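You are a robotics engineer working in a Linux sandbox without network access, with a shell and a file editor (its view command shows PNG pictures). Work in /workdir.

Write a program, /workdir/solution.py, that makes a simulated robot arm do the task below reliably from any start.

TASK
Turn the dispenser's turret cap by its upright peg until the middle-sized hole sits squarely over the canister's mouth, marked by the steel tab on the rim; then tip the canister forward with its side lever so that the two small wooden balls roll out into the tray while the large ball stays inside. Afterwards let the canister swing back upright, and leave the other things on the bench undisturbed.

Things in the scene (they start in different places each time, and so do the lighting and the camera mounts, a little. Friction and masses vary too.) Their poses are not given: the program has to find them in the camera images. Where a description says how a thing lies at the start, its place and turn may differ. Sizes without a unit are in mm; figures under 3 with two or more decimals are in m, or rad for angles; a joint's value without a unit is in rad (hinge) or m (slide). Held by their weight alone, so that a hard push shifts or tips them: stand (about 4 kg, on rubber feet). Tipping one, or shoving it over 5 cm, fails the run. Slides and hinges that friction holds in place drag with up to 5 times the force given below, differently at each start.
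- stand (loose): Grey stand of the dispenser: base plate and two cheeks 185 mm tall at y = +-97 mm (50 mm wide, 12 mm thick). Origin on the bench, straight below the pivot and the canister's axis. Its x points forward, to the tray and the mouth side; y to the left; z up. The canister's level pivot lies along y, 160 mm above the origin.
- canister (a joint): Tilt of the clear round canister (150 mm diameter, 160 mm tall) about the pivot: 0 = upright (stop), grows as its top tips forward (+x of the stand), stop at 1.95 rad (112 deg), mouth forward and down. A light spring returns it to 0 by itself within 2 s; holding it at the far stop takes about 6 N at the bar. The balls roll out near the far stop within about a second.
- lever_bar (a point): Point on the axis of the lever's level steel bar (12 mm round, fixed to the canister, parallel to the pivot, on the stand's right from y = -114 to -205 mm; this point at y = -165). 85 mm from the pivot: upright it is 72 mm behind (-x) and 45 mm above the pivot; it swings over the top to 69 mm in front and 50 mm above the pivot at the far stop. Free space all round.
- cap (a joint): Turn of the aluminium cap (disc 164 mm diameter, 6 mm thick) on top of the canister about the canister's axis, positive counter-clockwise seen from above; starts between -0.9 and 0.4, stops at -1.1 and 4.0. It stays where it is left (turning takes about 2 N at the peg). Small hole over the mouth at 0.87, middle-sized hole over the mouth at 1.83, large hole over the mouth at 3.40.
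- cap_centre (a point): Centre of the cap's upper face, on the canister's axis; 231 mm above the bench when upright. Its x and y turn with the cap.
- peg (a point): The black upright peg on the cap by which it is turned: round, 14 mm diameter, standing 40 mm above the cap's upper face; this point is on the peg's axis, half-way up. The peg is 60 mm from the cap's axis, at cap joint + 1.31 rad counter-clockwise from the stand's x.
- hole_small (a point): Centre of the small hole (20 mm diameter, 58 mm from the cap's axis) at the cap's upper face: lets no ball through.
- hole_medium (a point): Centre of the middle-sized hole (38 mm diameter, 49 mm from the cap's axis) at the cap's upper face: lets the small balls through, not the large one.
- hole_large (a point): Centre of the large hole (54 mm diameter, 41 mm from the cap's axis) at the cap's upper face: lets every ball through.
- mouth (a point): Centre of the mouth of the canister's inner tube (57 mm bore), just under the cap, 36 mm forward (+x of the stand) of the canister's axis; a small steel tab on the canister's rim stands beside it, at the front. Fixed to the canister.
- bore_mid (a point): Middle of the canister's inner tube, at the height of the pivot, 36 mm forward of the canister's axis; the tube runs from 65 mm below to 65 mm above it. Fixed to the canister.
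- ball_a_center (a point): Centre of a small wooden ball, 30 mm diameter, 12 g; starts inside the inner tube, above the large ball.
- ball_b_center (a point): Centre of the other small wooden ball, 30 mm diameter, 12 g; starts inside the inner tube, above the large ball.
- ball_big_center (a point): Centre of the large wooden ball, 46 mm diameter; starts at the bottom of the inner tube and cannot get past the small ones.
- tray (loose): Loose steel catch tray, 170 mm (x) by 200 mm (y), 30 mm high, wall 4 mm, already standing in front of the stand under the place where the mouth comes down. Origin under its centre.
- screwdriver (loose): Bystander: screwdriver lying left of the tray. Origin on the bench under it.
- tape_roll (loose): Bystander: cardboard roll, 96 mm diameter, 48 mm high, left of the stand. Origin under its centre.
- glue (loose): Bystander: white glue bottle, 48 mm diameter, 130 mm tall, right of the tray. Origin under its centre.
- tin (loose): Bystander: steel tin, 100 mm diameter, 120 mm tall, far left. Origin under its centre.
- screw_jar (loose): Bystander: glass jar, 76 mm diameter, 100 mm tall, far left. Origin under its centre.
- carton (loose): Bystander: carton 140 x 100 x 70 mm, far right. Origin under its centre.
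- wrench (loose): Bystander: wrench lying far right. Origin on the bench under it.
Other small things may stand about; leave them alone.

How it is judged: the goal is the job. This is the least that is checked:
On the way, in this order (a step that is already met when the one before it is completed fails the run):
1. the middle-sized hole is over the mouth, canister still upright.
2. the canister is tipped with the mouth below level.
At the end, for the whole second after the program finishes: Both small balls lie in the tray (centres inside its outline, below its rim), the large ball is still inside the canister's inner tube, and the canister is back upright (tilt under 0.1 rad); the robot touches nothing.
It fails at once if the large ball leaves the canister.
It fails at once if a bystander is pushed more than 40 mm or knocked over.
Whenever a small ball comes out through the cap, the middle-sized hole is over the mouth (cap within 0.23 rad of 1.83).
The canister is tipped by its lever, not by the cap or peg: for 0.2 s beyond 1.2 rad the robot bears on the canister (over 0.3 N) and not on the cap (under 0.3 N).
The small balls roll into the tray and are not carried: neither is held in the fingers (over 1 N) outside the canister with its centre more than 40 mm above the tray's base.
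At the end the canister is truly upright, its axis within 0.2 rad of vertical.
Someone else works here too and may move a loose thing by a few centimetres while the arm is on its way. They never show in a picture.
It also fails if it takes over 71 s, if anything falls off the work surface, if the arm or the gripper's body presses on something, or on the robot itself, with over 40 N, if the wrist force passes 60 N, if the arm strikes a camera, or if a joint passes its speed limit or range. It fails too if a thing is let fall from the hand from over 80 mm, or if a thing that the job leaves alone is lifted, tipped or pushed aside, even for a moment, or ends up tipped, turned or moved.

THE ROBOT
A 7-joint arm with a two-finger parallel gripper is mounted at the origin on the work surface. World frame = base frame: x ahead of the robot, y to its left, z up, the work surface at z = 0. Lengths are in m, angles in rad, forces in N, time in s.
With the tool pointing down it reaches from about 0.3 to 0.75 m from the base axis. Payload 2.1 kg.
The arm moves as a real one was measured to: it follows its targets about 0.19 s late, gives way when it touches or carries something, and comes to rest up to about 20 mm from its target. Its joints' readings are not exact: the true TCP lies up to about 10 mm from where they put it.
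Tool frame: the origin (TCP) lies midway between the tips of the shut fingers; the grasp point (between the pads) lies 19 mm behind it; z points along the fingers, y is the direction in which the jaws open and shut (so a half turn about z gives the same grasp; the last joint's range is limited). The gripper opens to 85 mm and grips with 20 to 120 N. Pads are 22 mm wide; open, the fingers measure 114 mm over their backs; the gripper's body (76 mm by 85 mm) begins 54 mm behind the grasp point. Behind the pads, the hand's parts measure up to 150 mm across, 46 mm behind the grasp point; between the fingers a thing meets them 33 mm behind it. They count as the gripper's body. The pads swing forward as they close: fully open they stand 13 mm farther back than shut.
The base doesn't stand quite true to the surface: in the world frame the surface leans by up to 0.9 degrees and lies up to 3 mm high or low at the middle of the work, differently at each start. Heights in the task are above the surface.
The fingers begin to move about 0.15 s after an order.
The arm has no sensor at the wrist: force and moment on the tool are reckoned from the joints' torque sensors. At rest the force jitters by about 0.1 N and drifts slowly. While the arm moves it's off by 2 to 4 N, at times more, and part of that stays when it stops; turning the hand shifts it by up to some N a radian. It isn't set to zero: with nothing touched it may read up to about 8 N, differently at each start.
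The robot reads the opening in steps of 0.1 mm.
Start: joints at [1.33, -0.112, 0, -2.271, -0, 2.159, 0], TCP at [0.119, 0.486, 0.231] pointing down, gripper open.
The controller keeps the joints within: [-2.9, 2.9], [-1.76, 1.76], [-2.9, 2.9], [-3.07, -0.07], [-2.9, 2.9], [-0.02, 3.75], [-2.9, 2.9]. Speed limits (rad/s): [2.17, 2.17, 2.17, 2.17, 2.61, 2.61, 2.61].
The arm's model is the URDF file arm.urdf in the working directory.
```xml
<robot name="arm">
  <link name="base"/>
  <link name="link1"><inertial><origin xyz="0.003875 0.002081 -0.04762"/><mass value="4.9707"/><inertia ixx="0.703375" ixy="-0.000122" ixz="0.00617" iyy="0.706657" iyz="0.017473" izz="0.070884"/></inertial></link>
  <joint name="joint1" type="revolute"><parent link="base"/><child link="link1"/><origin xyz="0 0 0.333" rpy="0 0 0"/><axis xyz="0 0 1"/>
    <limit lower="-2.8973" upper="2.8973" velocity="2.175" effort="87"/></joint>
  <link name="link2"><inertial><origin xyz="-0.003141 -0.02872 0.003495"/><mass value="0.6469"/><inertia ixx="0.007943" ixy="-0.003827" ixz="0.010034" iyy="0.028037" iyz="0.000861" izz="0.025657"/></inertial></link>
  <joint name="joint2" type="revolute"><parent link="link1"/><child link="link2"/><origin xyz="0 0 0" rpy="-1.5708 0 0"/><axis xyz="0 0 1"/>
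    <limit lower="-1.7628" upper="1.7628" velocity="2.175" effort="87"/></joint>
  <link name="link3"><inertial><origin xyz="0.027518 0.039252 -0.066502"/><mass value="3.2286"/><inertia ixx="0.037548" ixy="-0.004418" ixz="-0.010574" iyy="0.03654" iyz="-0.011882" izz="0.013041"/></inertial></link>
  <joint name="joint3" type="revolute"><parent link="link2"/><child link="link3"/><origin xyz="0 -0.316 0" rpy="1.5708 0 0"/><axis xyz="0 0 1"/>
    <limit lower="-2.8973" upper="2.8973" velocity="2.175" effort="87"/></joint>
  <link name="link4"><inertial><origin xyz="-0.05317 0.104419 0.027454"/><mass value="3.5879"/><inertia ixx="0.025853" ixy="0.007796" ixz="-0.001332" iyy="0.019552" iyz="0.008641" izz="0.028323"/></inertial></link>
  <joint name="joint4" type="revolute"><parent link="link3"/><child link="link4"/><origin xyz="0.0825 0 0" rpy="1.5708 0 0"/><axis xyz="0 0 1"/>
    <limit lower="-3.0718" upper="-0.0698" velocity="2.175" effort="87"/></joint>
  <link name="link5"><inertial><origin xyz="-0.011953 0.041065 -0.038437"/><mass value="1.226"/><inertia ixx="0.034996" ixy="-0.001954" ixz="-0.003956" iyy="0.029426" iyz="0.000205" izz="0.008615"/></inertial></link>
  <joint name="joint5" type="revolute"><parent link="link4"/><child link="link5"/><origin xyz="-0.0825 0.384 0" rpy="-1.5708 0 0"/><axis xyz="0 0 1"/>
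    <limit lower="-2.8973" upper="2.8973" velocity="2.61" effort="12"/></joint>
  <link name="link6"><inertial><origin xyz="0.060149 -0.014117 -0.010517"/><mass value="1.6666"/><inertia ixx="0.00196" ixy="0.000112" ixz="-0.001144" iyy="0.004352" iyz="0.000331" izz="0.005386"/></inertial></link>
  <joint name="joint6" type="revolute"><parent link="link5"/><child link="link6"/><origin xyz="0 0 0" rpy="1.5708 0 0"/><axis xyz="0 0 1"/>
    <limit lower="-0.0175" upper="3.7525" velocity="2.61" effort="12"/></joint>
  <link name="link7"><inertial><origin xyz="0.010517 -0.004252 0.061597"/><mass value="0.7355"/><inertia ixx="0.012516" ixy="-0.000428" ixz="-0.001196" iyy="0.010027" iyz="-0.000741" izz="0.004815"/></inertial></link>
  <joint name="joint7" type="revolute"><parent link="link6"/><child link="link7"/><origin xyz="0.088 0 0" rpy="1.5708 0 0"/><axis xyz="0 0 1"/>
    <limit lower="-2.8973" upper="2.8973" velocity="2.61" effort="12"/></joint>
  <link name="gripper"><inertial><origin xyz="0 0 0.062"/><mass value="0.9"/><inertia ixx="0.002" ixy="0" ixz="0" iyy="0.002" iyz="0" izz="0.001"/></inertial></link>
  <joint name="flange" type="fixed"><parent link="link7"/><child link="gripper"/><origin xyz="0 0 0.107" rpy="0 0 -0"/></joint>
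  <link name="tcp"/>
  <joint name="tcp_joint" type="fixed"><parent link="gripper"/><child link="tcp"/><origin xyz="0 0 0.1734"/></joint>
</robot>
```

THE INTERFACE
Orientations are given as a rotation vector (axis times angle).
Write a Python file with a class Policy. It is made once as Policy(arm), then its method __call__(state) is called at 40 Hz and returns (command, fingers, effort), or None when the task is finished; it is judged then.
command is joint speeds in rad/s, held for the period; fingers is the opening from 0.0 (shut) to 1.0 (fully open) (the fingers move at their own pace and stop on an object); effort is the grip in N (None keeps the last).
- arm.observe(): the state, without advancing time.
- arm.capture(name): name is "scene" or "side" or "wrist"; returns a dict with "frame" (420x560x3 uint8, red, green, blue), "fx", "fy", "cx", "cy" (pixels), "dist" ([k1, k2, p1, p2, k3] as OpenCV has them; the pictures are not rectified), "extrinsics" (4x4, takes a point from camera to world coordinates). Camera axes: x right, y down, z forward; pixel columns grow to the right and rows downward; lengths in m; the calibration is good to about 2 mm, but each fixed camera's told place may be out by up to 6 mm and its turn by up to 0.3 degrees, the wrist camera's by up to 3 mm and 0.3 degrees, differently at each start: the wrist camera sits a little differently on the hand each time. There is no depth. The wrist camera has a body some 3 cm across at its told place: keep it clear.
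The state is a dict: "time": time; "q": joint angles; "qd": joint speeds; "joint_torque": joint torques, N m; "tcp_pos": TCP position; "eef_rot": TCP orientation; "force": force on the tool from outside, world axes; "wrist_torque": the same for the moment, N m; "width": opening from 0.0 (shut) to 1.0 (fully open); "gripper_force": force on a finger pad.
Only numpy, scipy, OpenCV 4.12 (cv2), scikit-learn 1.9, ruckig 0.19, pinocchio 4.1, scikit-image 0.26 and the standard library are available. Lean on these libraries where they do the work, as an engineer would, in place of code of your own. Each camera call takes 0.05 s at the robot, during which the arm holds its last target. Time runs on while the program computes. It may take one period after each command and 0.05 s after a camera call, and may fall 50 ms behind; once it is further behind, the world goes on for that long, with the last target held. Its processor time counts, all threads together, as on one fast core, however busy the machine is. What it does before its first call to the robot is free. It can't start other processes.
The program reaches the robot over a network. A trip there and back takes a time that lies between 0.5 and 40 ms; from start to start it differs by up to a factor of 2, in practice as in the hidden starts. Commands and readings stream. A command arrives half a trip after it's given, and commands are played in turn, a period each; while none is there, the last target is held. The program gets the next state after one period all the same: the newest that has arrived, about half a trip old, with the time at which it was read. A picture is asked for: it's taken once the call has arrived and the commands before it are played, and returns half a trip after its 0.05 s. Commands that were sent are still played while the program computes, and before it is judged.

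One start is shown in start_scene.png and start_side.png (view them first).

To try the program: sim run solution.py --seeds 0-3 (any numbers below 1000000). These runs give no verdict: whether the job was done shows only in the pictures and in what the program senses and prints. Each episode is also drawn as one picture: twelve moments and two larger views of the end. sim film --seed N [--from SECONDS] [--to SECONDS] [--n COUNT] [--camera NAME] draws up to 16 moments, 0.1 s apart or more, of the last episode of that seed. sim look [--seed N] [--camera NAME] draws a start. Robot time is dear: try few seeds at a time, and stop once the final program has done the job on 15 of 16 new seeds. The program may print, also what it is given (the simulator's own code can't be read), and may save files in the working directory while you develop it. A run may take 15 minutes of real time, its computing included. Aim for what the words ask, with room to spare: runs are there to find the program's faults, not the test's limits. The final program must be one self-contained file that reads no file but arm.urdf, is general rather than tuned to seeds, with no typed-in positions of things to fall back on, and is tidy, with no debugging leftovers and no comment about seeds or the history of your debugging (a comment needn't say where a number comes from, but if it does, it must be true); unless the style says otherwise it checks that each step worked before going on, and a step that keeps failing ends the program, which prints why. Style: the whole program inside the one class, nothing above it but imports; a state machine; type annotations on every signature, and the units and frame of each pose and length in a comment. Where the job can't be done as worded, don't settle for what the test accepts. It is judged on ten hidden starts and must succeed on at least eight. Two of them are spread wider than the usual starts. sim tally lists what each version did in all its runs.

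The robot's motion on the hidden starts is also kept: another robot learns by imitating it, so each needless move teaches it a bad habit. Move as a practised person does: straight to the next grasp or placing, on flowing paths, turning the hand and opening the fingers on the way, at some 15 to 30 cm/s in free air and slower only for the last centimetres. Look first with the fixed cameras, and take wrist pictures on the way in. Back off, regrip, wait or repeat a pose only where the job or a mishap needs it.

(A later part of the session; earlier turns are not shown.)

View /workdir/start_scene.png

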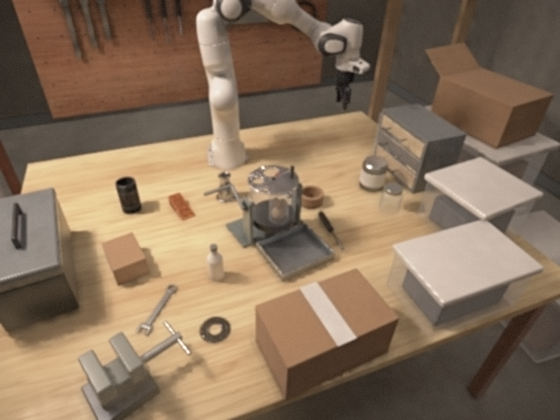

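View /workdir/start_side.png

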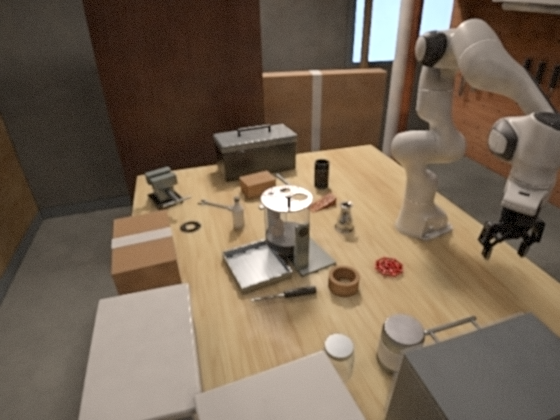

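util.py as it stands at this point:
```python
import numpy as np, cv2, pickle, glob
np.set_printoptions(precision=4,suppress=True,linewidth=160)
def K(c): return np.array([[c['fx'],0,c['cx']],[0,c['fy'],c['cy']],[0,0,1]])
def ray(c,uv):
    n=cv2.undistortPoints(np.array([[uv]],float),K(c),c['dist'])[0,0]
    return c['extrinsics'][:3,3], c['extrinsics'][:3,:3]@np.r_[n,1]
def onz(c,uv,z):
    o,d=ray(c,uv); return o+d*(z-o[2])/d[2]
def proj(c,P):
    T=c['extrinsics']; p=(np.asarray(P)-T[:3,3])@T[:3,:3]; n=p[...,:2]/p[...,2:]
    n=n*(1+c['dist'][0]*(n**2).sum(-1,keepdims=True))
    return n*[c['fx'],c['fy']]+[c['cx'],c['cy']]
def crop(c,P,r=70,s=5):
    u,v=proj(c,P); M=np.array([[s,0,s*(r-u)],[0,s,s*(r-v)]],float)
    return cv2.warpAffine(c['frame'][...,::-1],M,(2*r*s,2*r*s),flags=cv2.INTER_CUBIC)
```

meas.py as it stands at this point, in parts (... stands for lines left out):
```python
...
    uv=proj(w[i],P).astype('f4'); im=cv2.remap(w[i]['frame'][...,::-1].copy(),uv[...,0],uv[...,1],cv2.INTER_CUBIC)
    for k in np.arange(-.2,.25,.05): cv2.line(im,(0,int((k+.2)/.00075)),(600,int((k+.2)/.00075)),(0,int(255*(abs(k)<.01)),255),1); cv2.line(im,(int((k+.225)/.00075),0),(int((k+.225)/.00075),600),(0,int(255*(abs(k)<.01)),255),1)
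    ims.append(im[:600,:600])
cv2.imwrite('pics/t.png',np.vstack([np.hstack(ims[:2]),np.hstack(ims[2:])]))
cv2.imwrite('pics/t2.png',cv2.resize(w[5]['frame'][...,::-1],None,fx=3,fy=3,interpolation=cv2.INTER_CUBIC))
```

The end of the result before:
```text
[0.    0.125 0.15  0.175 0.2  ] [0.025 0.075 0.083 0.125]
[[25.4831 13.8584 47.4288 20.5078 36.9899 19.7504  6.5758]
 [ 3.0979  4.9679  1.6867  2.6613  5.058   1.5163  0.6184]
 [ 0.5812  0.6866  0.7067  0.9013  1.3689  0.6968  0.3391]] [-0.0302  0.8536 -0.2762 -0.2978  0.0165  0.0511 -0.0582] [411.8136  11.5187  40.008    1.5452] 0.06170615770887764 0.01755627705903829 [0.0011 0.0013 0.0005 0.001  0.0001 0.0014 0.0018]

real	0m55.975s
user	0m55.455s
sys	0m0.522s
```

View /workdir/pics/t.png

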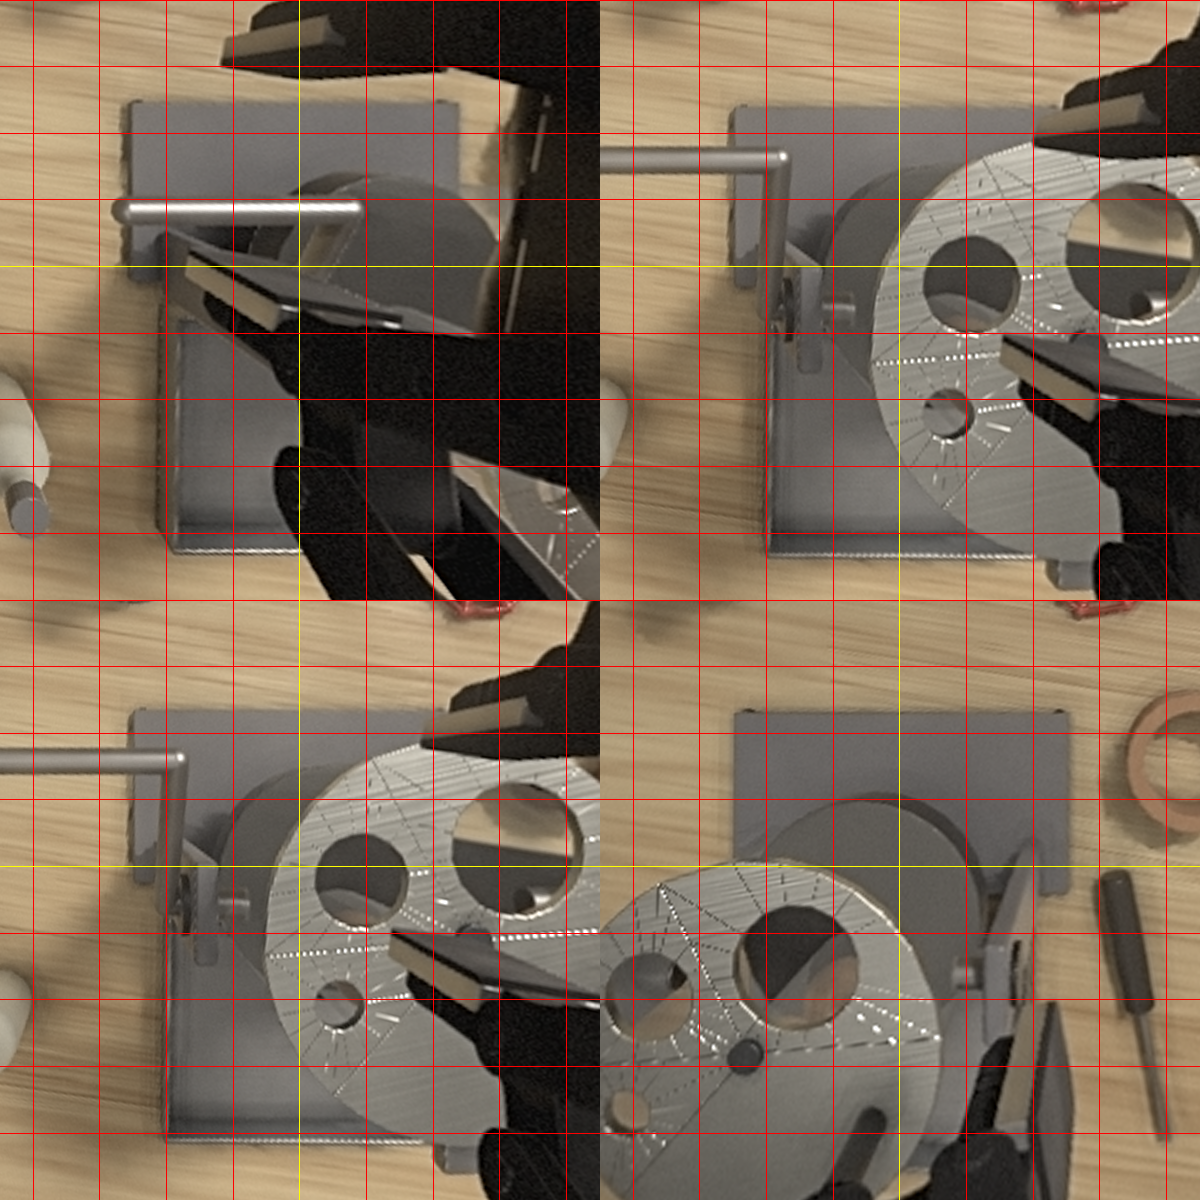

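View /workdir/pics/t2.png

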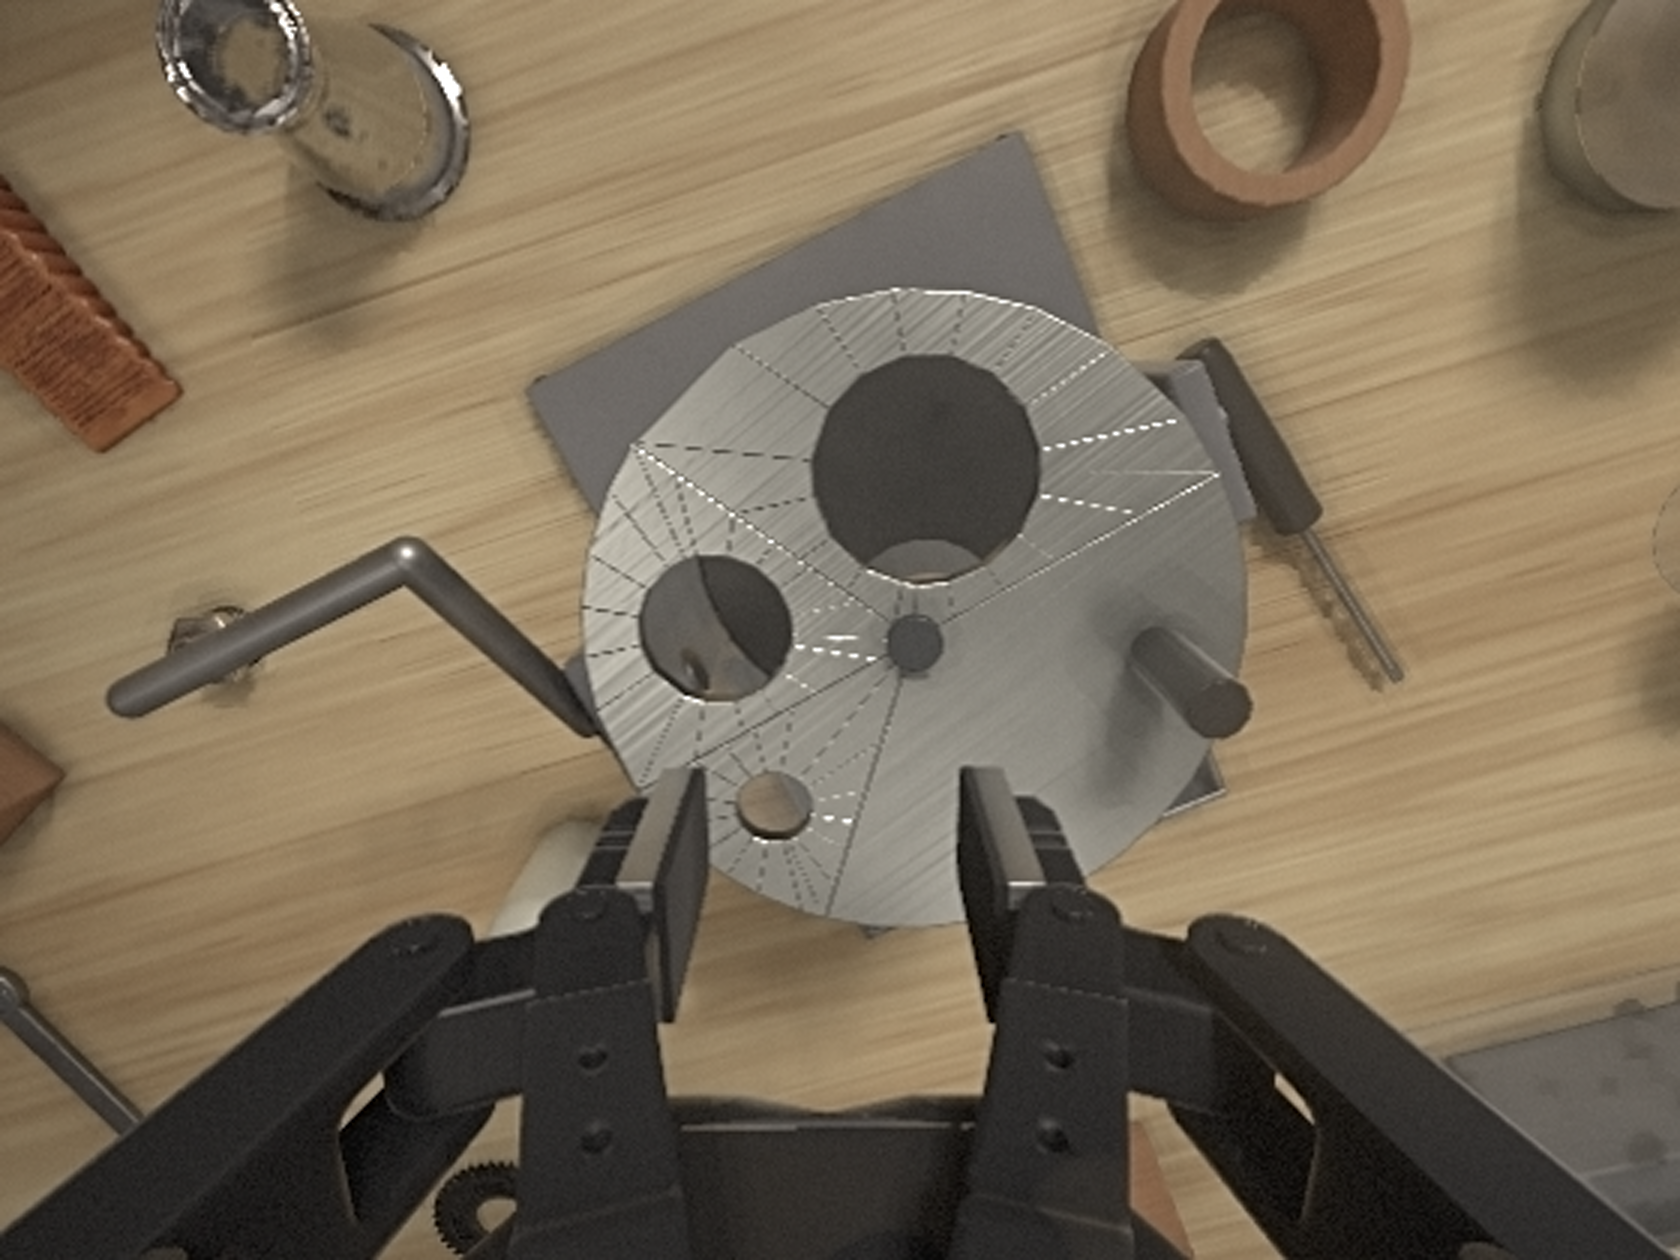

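```bash
cd /workdir; cat > vis.py <<'E'
from collections.abc import Callable, Generator
from enum import Enum, auto
from typing import Any, NamedTuple

import cv2
import numpy as np
import pinocchio as pin
from scipy.optimize import least_squares
from scipy.spatial.transform import Rotation
from skimage.feature import peak_local_max


class V:
    CAP_Z, CAP_R = 0.231, 0.082
    FLOOR_Z, FLOOR_R = 0.090, 0.075
    PIVOT = np.array([0.0, 0.0, 0.160])
    PEG_R, PEG_PHASE = 0.060, 1.31
    BAR = np.array([-0.072, -0.165, 0.205])
    X, Y, Z, YAW, CAP, TILT, ROLL, PITCH = range(8)
    STAND, CANISTER, LID = range(3)

    class Edges(NamedTuple):
        point: np.ndarray
        tangent: np.ndarray
        radius: np.ndarray
        body: np.ndarray

    class View(NamedTuple):
        shot: dict
        lab: np.ndarray
        field: np.ndarray
        free: np.ndarray

    def __init__(self):
        cv2.setNumThreads(1)
        self.build_model()

    def build_model(self) -> None:
        def circle(body, x, y, z, r, n):
            a = np.linspace(0, 2 * np.pi, n, endpoint=False)
            c, s, one = np.cos(a), np.sin(a), np.ones(n)
            return np.c_[x + r * c, y + r * s, z * one, -s, c, 0 * one, 0 * one, body * one]

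        def line(body, a, b, n, r=0.0):
            along = np.subtract(b, a) / np.linalg.norm(np.subtract(b, a))
            return np.vstack([np.c_[np.linspace(a, b, n), np.tile([*along, side, body], (n, 1))] for side in {r, -r}])

        def edges(rows):
            rows = np.vstack(rows)
            return self.Edges(rows[:, :3], rows[:, 3:6], rows[:, 6], rows[:, 7].astype(int))

        rim = [circle(self.CANISTER, 0, 0, self.CAP_Z, self.CAP_R, 40)]
        px, py = self.PEG_R * np.cos(self.PEG_PHASE), self.PEG_R * np.sin(self.PEG_PHASE)
        cap = [line(self.LID, (px, py, self.CAP_Z + 0.006), (px, py, self.CAP_Z + 0.036), 8, 0.007)]
        for turn, reach, r, n in ((0.87, 0.058, 0.010, 10), (1.83, 0.049, 0.019, 20), (3.40, 0.041, 0.027, 28)):
            cap.append(circle(self.LID, reach * np.cos(turn), -reach * np.sin(turn), self.CAP_Z, r, n))
        bx, _, bz = self.BAR
        frame = [line(self.CANISTER, (bx, -0.125, bz), (bx, -0.200, bz), 12, 0.006),
                 line(self.STAND, (-0.120, -0.115, 0.012), (-0.120, 0.115, 0.012), 24)]
        for s in (-1, 1):
            frame.append(line(self.STAND, (-0.112, s * 0.125, 0.012), (0.010, s * 0.125, 0.012), 12))
        cheeks = [line(self.STAND, (x, y, 0.03), (x, y, 0.175), 10) for x in (-0.025, 0.025) for y in (-0.103, 0.103)]
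        self.rim, self.cap, self.frame = edges(rim), edges(cap), edges(frame + cheeks)
        self.outline = edges(rim + cap + frame)

    @staticmethod
    def project(shot, points):
        camera = shot["extrinsics"]
        p = (points - camera[:3, 3]) @ camera[:3, :3]
        xy = p[..., :2] / np.maximum(p[..., 2:], 0.01)
        r2 = np.minimum(xy[..., :1] ** 2 + xy[..., 1:] ** 2, 2.0)
        return xy * (1 + shot["dist"][0] * r2) * [shot["fx"], shot["fy"]] + [shot["cx"], shot["cy"]]

    def placements(self, poses):
        """(M,3,3,3), (M,3,3)"""
        stand = Rotation.from_euler("zxy", poses[:, [self.YAW, self.ROLL, self.PITCH]]).as_matrix()
        canister = stand @ Rotation.from_euler("y", poses[:, [self.TILT]]).as_matrix()
        lid = canister @ Rotation.from_euler("z", poses[:, [self.CAP]]).as_matrix()
        origin = poses[:, :3] - stand[:, :, 2] * self.CAP_Z
        swung = origin + (stand - canister) @ self.PIVOT
        return np.stack([stand, canister, lid], 1), np.stack([origin, swung, swung], 1)

    def place(self, edges, poses, eye):
        turn, origin = self.placements(poses)
        turn = turn[:, edges.body]
        points = np.einsum("mnij,nj->mni", turn, edges.point) + origin[:, edges.body]
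        tangents = np.einsum("mnij,nj->mni", turn, edges.tangent)
        side = np.cross(tangents, points - eye)
        return points + side * (edges.radius / np.linalg.norm(side, axis=-1))[..., None], tangents

    def trace(self, view, edges, poses):
        eye = view.shot["extrinsics"][:3, 3]
        points, tangents = self.place(edges, poses, eye)
        pixels = self.project(view.shot, points)
        along = self.project(view.shot, points + 0.001 * tangents) - pixels
        normals = along[..., ::-1] * [1, -1] / np.linalg.norm(along, axis=-1, keepdims=True)
        seen = self.sample(view.free, pixels) > 254
        for z, r in ((self.CAP_Z, self.CAP_R), (self.FLOOR_Z, self.FLOOR_R)):
            share = (poses[:, None, 2:3] + z - self.CAP_Z - points[..., 2:]) / (eye[2] - points[..., 2:])
            crossing = (points + share * (eye - points) - poses[:, None, :3])[..., :2]
            seen &= (edges.point[:, 2] >= z) | (np.linalg.norm(crossing, axis=-1) > r + 0.004)
        return pixels, normals, seen

    @staticmethod
    def sample(image, pixels):
        return cv2.remap(image, pixels.astype(np.float32), None, cv2.INTER_LINEAR)

    def prepare(self, shot, hand=None, gap=0.0):
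        lab = cv2.cvtColor(shot["frame"], cv2.COLOR_RGB2LAB).astype(np.float32)
        lab = cv2.GaussianBlur(cv2.multiply(lab, (1, 2, 2, 0)), (0, 0), 0.8)
        gx, gy = cv2.Sobel(lab, -1, 1, 0, scale=0.125), cv2.Sobel(lab, -1, 0, 1, scale=0.125)
        xx, yy, xy = (cv2.transform(g, np.ones((1, 3))) for g in (gx * gx, gy * gy, gx * gy))
        free = np.full(lab.shape[:2], 255, np.uint8)
        if hand is not None:
            inner = gap / 2 - 0.004
            pad = [(0.014, inner, 0.004), (0.014, inner + 0.018, 0.004), (0.014, inner, -0.08), (0.014, inner + 0.025, -0.08)]
            link = [(0.022, inner, -0.036), (0.022, inner + 0.044, -0.040), (0.022, 0.085, -0.09), (0.022, 0, -0.09)]
            palm = [(0.042, 0.05, -0.068), (0.042, 0, -0.068), (0.042, 0.05, -0.12), (0.042, 0, -0.12)]
            for part in (pad, link, palm):
                for side in (-1, 1):
                    corners = np.vstack([np.multiply(part, (s, side, 1)) for s in (-1, 1)])
                    pixels = self.project(shot, corners @ hand[:3, :3].T + hand[:3, 3])
                    cv2.fillConvexPoly(free, cv2.convexHull(pixels.astype(np.int32)), 0)
        weight = (free > 0) / (xx + yy + 16.0)
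        field = cv2.GaussianBlur(cv2.merge([(xx - yy) * weight, 2 * xy * weight]), (0, 0), 1.5)
        return self.View(shot, lab, field, free)

    def support(self, view, pixels, normals):
        field = self.sample(view.field, pixels)
        nx, ny = normals[..., 0], normals[..., 1]
        return field[..., 0] * (nx * nx - ny * ny) + field[..., 1] * 2 * nx * ny

    def best_turn(self, views, edges, pose, index, offsets):
        poses = np.tile(pose, (len(offsets), 1))
        poses[:, index] += offsets
        if index == self.YAW:
            poses[:, self.CAP] -= offsets
        score = np.zeros(len(offsets))
        for view in views:
            pixels, normals, seen = self.trace(view, edges, poses)
            score += (self.support(view, pixels, normals) * seen).sum(1)
        return poses[score.argmax()], score.max()

    def search(self, views, guess, span, step, swing, count):
        axis = np.arange(-span, span + step / 2, step)
        shifts = np.stack(np.meshgrid(axis, axis, [0.0], indexing="ij"), -1).reshape(-1, 1, 3)
        heat = np.zeros(len(shifts))
        for view in views:
            points, _ = self.place(self.rim, guess[None], view.shot["extrinsics"][:3, 3])
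            _, normals, _ = self.trace(view, self.rim, guess[None])
            heat += self.support(view, self.project(view.shot, points + shifts), normals).sum(1)
        peaks = peak_local_max(heat.reshape(len(axis), -1), min_distance=2, num_peaks=count, exclude_border=False)
        best, best_score = guess, -np.inf
        self.dbg=[]
        for i, j in peaks:
            pose = guess.copy()
            pose[:2] += axis[i], axis[j]
            turns = np.linspace(-swing, swing, 61)
            pose, frame_score = self.best_turn(views, self.frame, pose, self.YAW, turns)
            pose, cap_score = self.best_turn(views, self.cap, pose, self.CAP, turns)
            score = heat[i * len(axis) + j] + frame_score + cap_score
            self.dbg.append((round(score,1),round(heat[i * len(axis) + j],1),round(frame_score,1),round(cap_score,1)))
            if score > best_score:
                best, best_score = pose, score
        return best

    def match(self, view, pose, reach):
        pixels, normals, seen = (a[0] for a in self.trace(view, self.outline, pose[None]))
        steps = np.arange(-reach - 1, reach + 1.01, 0.5)
        probes = pixels[:, None] + steps[:, None] * normals[:, None]
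        profile = self.sample(view.lab, probes)
        slope = np.linalg.norm(profile[:, 2:] - profile[:, :-2], axis=-1)
        ridge = (slope[:, 1:-1] >= slope[:, :-2]) & (slope[:, 1:-1] > slope[:, 2:])
        merit = ridge * np.sqrt(slope[:, 1:-1]) * np.exp(-0.5 * (steps[2:-2] / reach) ** 2)
        pick, rows = merit.argmax(1), np.arange(len(pixels))
        found = probes[rows, pick + 2]
        good = seen & ridge[rows, pick] & (slope[rows, pick + 1] > 3.0)
        good &= self.support(view, found[None], normals[None])[0] > 0.1
        return found, normals, good, seen

    def refine(self, views, pose, prior, sigma):
        def errors(poses):
            rows = [(poses - prior) / sigma]
            for view, (found, normals, good, _) in zip(views, matches):
                points, _ = self.place(self.outline, poses, view.shot["extrinsics"][:3, 3])
                miss = ((self.project(view.shot, points) - found) * normals).sum(-1)[:, good]
                rows.append(np.sign(miss) * np.sqrt(np.log1p(miss ** 2)))
            return np.hstack(rows)

        def residual(x):
            return errors(x[None])[0]

        def jacobian(x):
            e = errors(x + 1e-6 * np.eye(9, 8, -1))
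            return (e[1:] - e[0]).T / 1e-6

        for reach in (7, 4, 2.5):
            matches = [self.match(view, pose, reach) for view in views]
            pose = least_squares(residual, pose, jacobian, x_scale="jac", max_nfev=5, ftol=1e-3).x
        matches = [self.match(view, pose, 1.5) for view in views]
        good, seen = (np.sum([m[k] for m in matches], 0) for k in (2, 3))
        return pose, good, seen
E
cat > tv.py <<'E'
from util import *
from vis import V, Rotation
import time
v=V()
def draw(view,pose):
    im=cv2.resize(view.shot['frame'][...,::-1],None,fx=2,fy=2,interpolation=cv2.INTER_CUBIC)
    f,n,g,s=v.match(view,pose,1.5); px=v.trace(view,v.outline,pose[None])[0][0]
    for p,a,b in zip(px,g,s):
        if b: cv2.circle(im,tuple(np.round(p*2+.5).astype(int).tolist()),1,(0,255,0) if a else (0,0,255),-1)
    cv2.drawContours(im,cv2.findContours(cv2.resize(255-view.free,None,fx=2,fy=2),cv2.RETR_LIST,cv2.CHAIN_APPROX_SIMPLE)[0],-1,(255,0,0),1)
    return im
def fixed(d):
    t=time.process_time()
    views=[v.prepare(d[c]) for c in ('scene','side')]
    p=v.search(views,np.array([.53,0,.231,0,-.25,0,0,0]),.25,.005,1.2,6); t1=time.process_time()
    p2,g,s=v.refine(views,p,p,np.array([.05,.05,.005,.3,.3,.002,.01,.01]))
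    print(p[:5],p2[:5],g.sum(),s.sum(),sorted(v.dbg)[::-1][:2],round(t1-t,3),round(time.process_time()-t1,3))
    return views,p2
if __name__=='__main__':
  np.set_printoptions(legacy='1.25',precision=3)
  ims=[]
  for f in sorted(glob.glob('data/p0*')):
    views,p=fixed(pickle.load(open(f,'rb')))
    for w in views:
        u=(proj(w.shot,p[:3]-[0,0,.1])*2).astype(int); ims.append(draw(w,p)[u[1]-150:u[1]+150,u[0]-150:u[0]+150])
  cv2.imwrite('pics/t.png',np.vstack([np.hstack(ims[i:i+6]) for i in range(0,24,6)]))
  ims=[]
  for f in sorted(glob.glob('data/p1*')):
    log,pics=pickle.load(open(f,'rb')); views,p=fixed(pics[0]); fixed(pics[-1])
    for k,c in enumerate(pics[2:-1]):
        t=time.process_time()
        X=np.eye(4); X[:3,:3]=Rotation.from_rotvec([-0.2424,0.242,-1.5574]).as_matrix(); X[:3,3]=[-.0774,0,-.1431]
        w=v.prepare(c['wrist'],c['wrist']['extrinsics']@np.linalg.inv(X),c['st']['width']*.085); t0=time.process_time()
        p1=v.search([w],p,.05,.0025,.4,2); t1=time.process_time()
        pr=p1.copy(); pr[5:]=0
        p2,g,s=v.refine([w],p1,pr,np.array([.05,.05,.01,.3,.3,.005,.01,.01]))
        print('   ',k,p2,g.sum(),s.sum(),v.dbg,np.array([t0-t,t1-t0,time.process_time()-t1]))
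        if k in (1,3,5,8): ims.append(cv2.resize(draw(w,p2),None,fx=.55,fy=.55,interpolation=cv2.INTER_AREA))
  cv2.imwrite('pics/t2.png',np.hstack([np.vstack(ims[i:i+4]) for i in range(0,12,4)]))
E
python tv.py
```

View /workdir/pics/t.png

View /workdir/pics/t2.png

```text
[0.565 0.05  0.231 0.32  0.35 ] [0.563 0.049 0.233 0.351 0.371] 242 327 [(147.8, 38.9, 71.3, 37.6), (45.2, 14.2, 12.2, 18.7)] 2.749 0.029
[ 0.52  -0.05   0.231  0.     0.35 ] [ 0.521 -0.051  0.228 -0.018  0.372] 261 344 [(159.3, 30.8, 91.7, 36.9), (62.9, 21.5, 29.0, 12.4)] 2.719 0.037
[ 0.51   0.02   0.231 -0.16   0.11 ] [ 0.51   0.022  0.227 -0.159  0.129] 280 345 [(153.5, 37.4, 77.9, 38.2), (45.2, 14.7, 18.2, 12.3)] 0.588 0.036
[ 0.5    0.005  0.231 -0.16   0.23 ] [ 0.503  0.004  0.232 -0.157  0.233] 270 344 [(166.3, 38.3, 80.7, 47.3), (50.3, 16.2, 18.9, 15.2)] 0.827 0.039
[ 0.555  0.12   0.231  0.24  -0.73 ] [ 0.557  0.12   0.233  0.277 -0.78 ] 229 328 [(142.7, 29.5, 68.4, 44.8), (44.7, 14.6, 12.4, 17.6)] 0.648 0.036
[0.505 0.065 0.231 0.4   0.07 ] [0.501 0.06  0.221 0.39  0.044] 221 326 [(124.4, 27.0, 70.0, 27.4), (56.7, 16.5, 23.5, 16.7)] 1.243 0.041
[ 0.585  0.04   0.231 -0.44   0.07 ] [ 0.585  0.044  0.234 -0.41   0.034] 269 349 [(158.8, 33.0, 84.4, 41.4), (71.9, 18.4, 33.0, 20.5)] 1.151 0.04
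[ 0.575  0.055  0.231  0.08  -0.29 ] [ 0.574  0.052  0.232  0.112 -0.327] 214 332 [(139.7, 32.7, 62.9, 44.1), (52.0, 15.6, 22.9, 13.5)] 0.68 0.036
[ 0.605 -0.01   0.231 -0.36  -0.37 ] [ 0.604 -0.01   0.23  -0.371 -0.395] 282 349 [(181.5, 44.6, 84.3, 52.6), (51.9, 15.7, 24.9, 11.3)] 0.762 0.031
[ 0.59   0.025  0.231  0.04  -0.05 ] [0.595 0.025 0.235 0.016 0.033] 220 340 [(147.7, 29.1, 71.8, 46.8), (43.4, 15.9, 19.3, 8.2)] 3.73 0.037
[0.54  0.185 0.231 0.    0.03 ] [0.543 0.183 0.228 0.035 0.052] 282 335 [(178.1, 39.4, 85.5, 53.2), (43.8, 16.7, 9.0, 18.1)] 0.213 0.041
[ 0.545  0.07   0.231 -0.2   -0.13 ] [ 0.544  0.071  0.23  -0.18  -0.11 ] 288 346 [(164.9, 36.7, 83.3, 44.9), (62.4, 16.7, 23.4, 22.4)] 0.347 0.037
[ 0.485  0.075  0.231  0.16  -0.21 ] [ 0.483  0.076  0.228  0.141 -0.189] 269 330 [(162.7, 37.5, 72.5, 52.7), (46.4, 21.7, 14.9, 9.8)] 0.182 0.037
[ 0.485  0.075  0.231  0.16  -0.21 ] [ 0.483  0.076  0.229  0.14  -0.188] 276 330 [(174.4, 40.8, 77.8, 55.7), (46.0, 13.5, 18.7, 13.8)] 0.176 0.038
    0 [ 0.492  0.073  0.239  0.146 -0.245 -0.001  0.004  0.001] 115 118 [(59.7, 11.1, 28.0, 20.7), (44.8, 4.4, 26.2, 14.2)] [0.017 0.021 0.021]
    1 [ 0.492  0.072  0.239  0.146 -0.243  0.001 -0.002 -0.001] 102 102 [(73.1, 10.0, 44.6, 18.5), (20.7, 4.2, 11.9, 4.5)] [0.012 0.02  0.02 ]
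    2 [ 0.49   0.069  0.236  0.146 -0.247 -0.    -0.013 -0.003] 144 148 [(90.2, 11.6, 47.0, 31.7), (17.6, 4.9, 8.8, 3.9)] [0.013 0.019 0.021]
    3 [ 0.49   0.069  0.236  0.147 -0.246 -0.001 -0.012 -0.003] 145 151 [(90.1, 11.7, 45.0, 33.3), (51.8, 4.9, 29.0, 17.9)] [0.013 0.02  0.022]
    4 [ 0.489  0.069  0.235  0.148 -0.245 -0.    -0.013 -0.004] 143 149 [(80.9, 7.4, 40.6, 32.8), (33.0, 4.7, 18.2, 10.0)] [0.012 0.02  0.027]
    5 [ 0.49   0.071  0.235  0.148 -0.241 -0.    -0.022 -0.007] 132 135 [(81.1, 9.7, 43.4, 28.0), (17.5, 5.5, 7.1, 4.9)] [0.014 0.02  0.024]
    6 [ 0.489  0.073  0.235  0.149 -0.242  0.    -0.026 -0.009] 81 85 [(53.8, 7.4, 38.0, 8.3), (23.8, 7.1, 13.0, 3.7)] [0.012 0.023 0.024]
    7 [ 0.463  0.026  0.233 -0.027  0.21   0.001  0.003  0.024] 49 92 [(22.2, 2.8, 17.0, 2.4), (23.4, 2.6, 16.1, 4.7)] [0.014 0.022 0.026]
    8 [ 0.487  0.07   0.225  0.131 -0.189 -0.     0.001 -0.003] 16 22 [] [0.013 0.008 0.025]
[0.565 0.05  0.231 0.32  0.35 ] [0.563 0.049 0.233 0.351 0.371] 242 327 [(147.8, 38.9, 71.3, 37.6), (45.2, 14.2, 12.2, 18.7)] 0.28 0.05
[0.565 0.05  0.231 0.32  0.39 ] [0.565 0.048 0.235 0.34  0.393] 238 326 [(143.5, 35.9, 69.6, 38.0), (48.6, 13.0, 22.6, 13.0)] 0.181 0.034
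    0 [ 0.582  0.042  0.243  0.325  0.404 -0.002  0.004 -0.02 ] 61 63 [(36.6, 4.4, 26.7, 5.6), (8.8, 3.6, 2.9, 2.3)] [0.011 0.019 0.022]
    1 [ 0.526  0.058  0.229  0.32   0.018 -0.     0.004 -0.003] 24 81 [(8.9, 4.4, 4.3, 0.3), (11.3, 2.4, 7.6, 1.3)] [0.011 0.019 0.024]
    2 [ 0.546  0.051  0.237  0.581  0.516 -0.001 -0.009 -0.018] 21 59 [(16.1, 5.7, 8.7, 1.7), (14.8, 4.5, 10.7, -0.5)] [0.012 0.019 0.025]
    3 [ 0.552  0.04   0.229  0.005  0.971  0.    -0.005  0.004] 41 68 [(16.1, 5.8, 8.9, 1.5), (17.0, 4.8, 12.0, 0.2)] [0.012 0.021 0.026]
    4 [ 0.58   0.038  0.236  0.325 -0.016 -0.002  0.002 -0.02 ] 46 47 [(16.0, 6.0, 8.3, 1.6), (34.3, 5.1, 29.2, 0.0)] [0.013 0.022 0.024]
    5 [ 0.58   0.039  0.237  0.33   0.455 -0.003  0.002 -0.019] 79 80 [(56.7, 6.5, 49.9, 0.3), (23.8, 3.6, 19.1, 1.1)] [0.014 0.023 0.021]
    6 [ 0.577  0.04   0.241  0.319  0.367 -0.003  0.001 -0.022] 121 124 [(62.9, 10.3, 37.6, 15.0), (32.0, 6.6, 21.1, 4.3)] [0.013 0.031 0.023]
    7 [ 0.576  0.04   0.241  0.321  0.367 -0.003  0.001 -0.022] 82 85 [(50.0, 9.6, 34.9, 5.6), (20.7, 4.7, 15.7, 0.3)] [0.013 0.037 0.063]
    8 [ 0.513  0.004  0.221 -0.038  0.358 -0.     0.002 -0.004] 28 45 [(7.7, 0.0, 7.7, 0.0), (7.5, 0.0, 7.5, 0.0)] [0.023 0.049 0.052]
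[ 0.53  -0.005  0.231 -0.12  -0.49 ] [ 0.532 -0.002  0.231 -0.133 -0.512] 247 345 [(152.0, 38.5, 74.1, 39.3), (53.3, 18.5, 17.7, 17.1)] 0.242 0.044
[ 0.53  -0.005  0.231 -0.12  -0.49 ] [ 0.532 -0.002  0.231 -0.138 -0.508] 252 345 [(149.8, 39.4, 71.5, 38.9), (53.5, 18.2, 18.4, 16.9)] 0.177 0.035
    0 [ 0.541 -0.004  0.239 -0.148 -0.442 -0.001  0.006 -0.009] 81 84 [(48.5, 6.5, 32.0, 10.0), (18.4, 3.6, 11.2, 3.7)] [0.013 0.022 0.025]
    1 [ 0.542 -0.007  0.237 -0.15  -0.445 -0.002  0.005 -0.01 ] 78 80 [(43.3, 10.5, 22.8, 9.9), (25.9, 4.0, 19.6, 2.3)] [0.013 0.021 0.024]
    2 [ 0.542 -0.009  0.239 -0.122 -0.47  -0.002 -0.002 -0.012] 81 85 [(66.2, 7.3, 55.2, 3.7), (16.9, 4.8, 11.2, 0.9)] [0.013 0.022 0.023]
    3 [ 0.542 -0.009  0.237 -0.121 -0.478 -0.002 -0.001 -0.011] 84 87 [(66.5, 7.3, 55.8, 3.4), (18.7, 4.6, 12.3, 1.8)] [0.013 0.02  0.024]
    4 [ 0.541 -0.009  0.237 -0.121 -0.468 -0.001 -0.    -0.012] 83 85 [(66.3, 7.9, 53.3, 5.1), (19.9, 4.6, 11.7, 3.5)] [0.013 0.02  0.021]
    5 [ 0.541 -0.008  0.235 -0.113 -0.468 -0.001 -0.001 -0.01 ] 120 123 [(82.4, 9.9, 52.4, 20.1), (17.2, 6.1, 9.7, 1.4)] [0.012 0.02  0.022]
    6 [ 0.538 -0.007  0.236 -0.12  -0.46  -0.002  0.004 -0.013] 122 124 [(77.4, 13.2, 34.2, 30.0), (17.4, 5.7, 8.0, 3.6)] [0.014 0.022 0.023]
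    7 [ 0.538 -0.009  0.234 -0.121 -0.464 -0.002 -0.001 -0.008] 100 105 [(68.3, 11.2, 37.3, 19.8), (30.4, 6.8, 21.2, 2.4)] [0.013 0.023 0.025]
    8 [ 0.488 -0.053  0.227 -0.121 -0.912 -0.    -0.001 -0.007] 24 53 [(13.3, 0.4, 12.9, 0.0), (14.4, 0.1, 14.3, 0.0)] [0.014 0.023 0.028]
```

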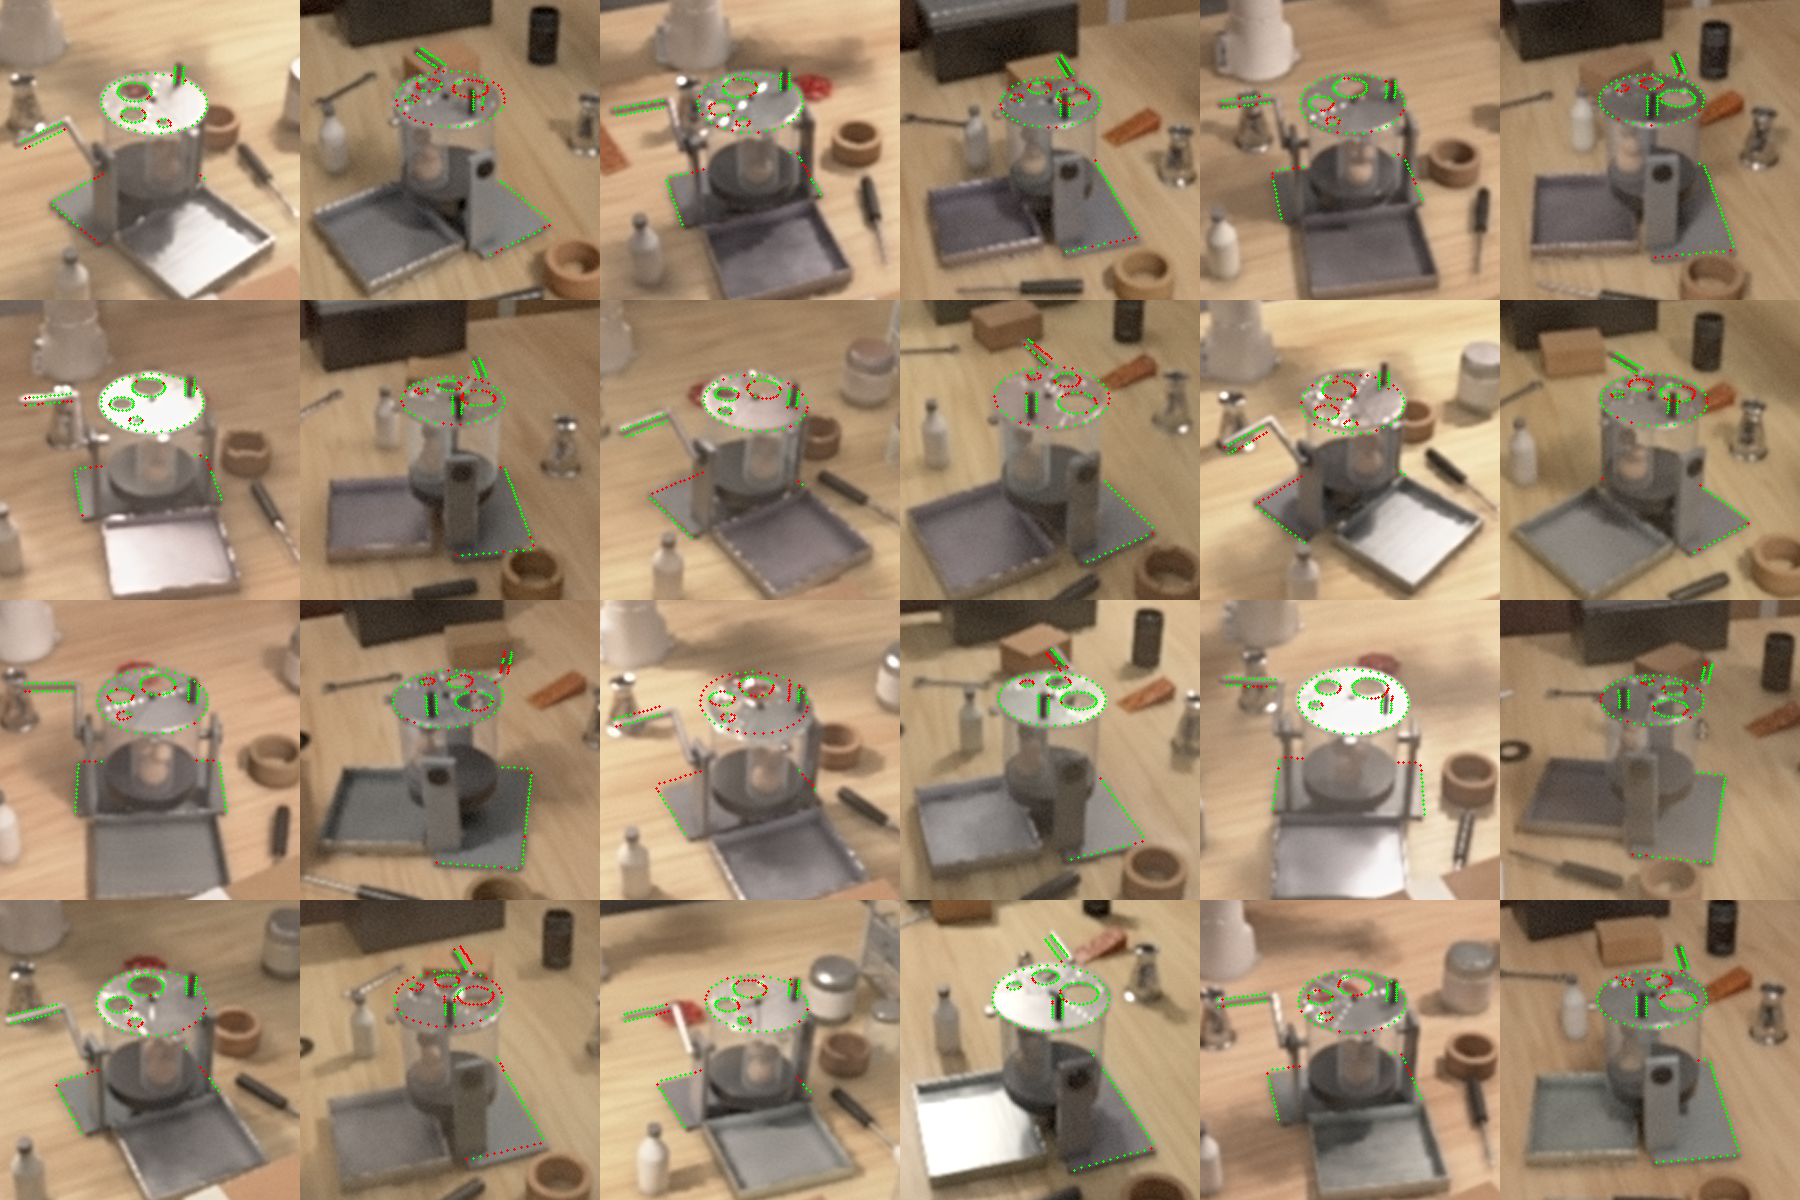

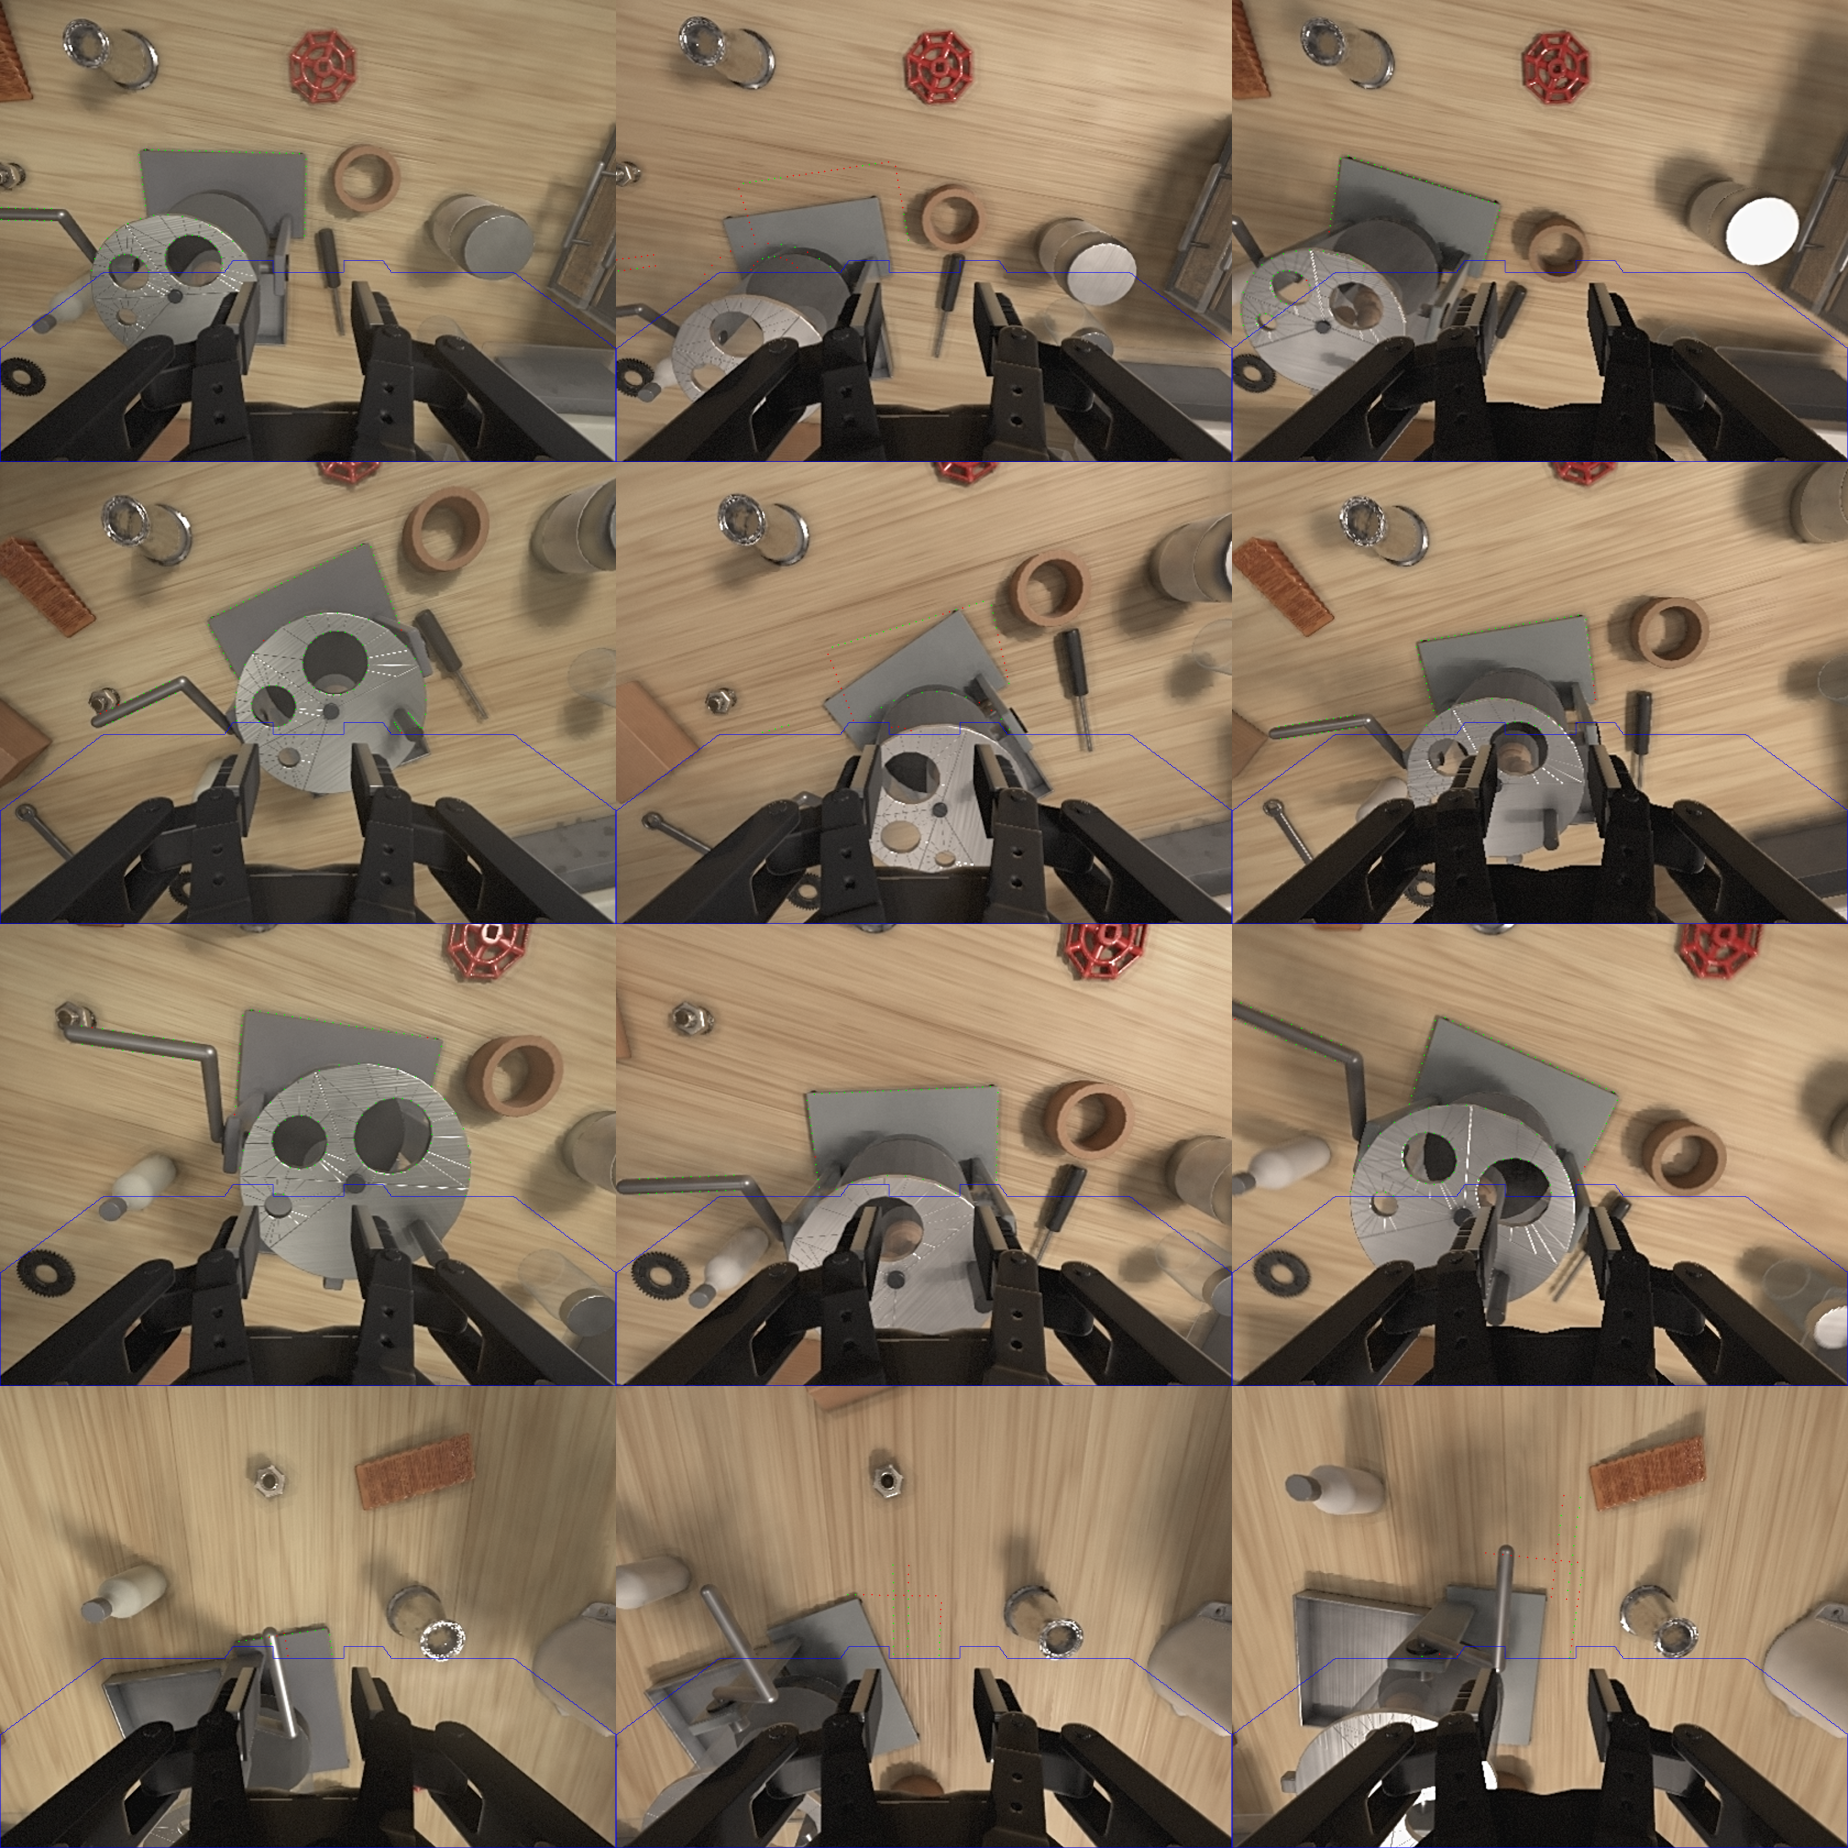

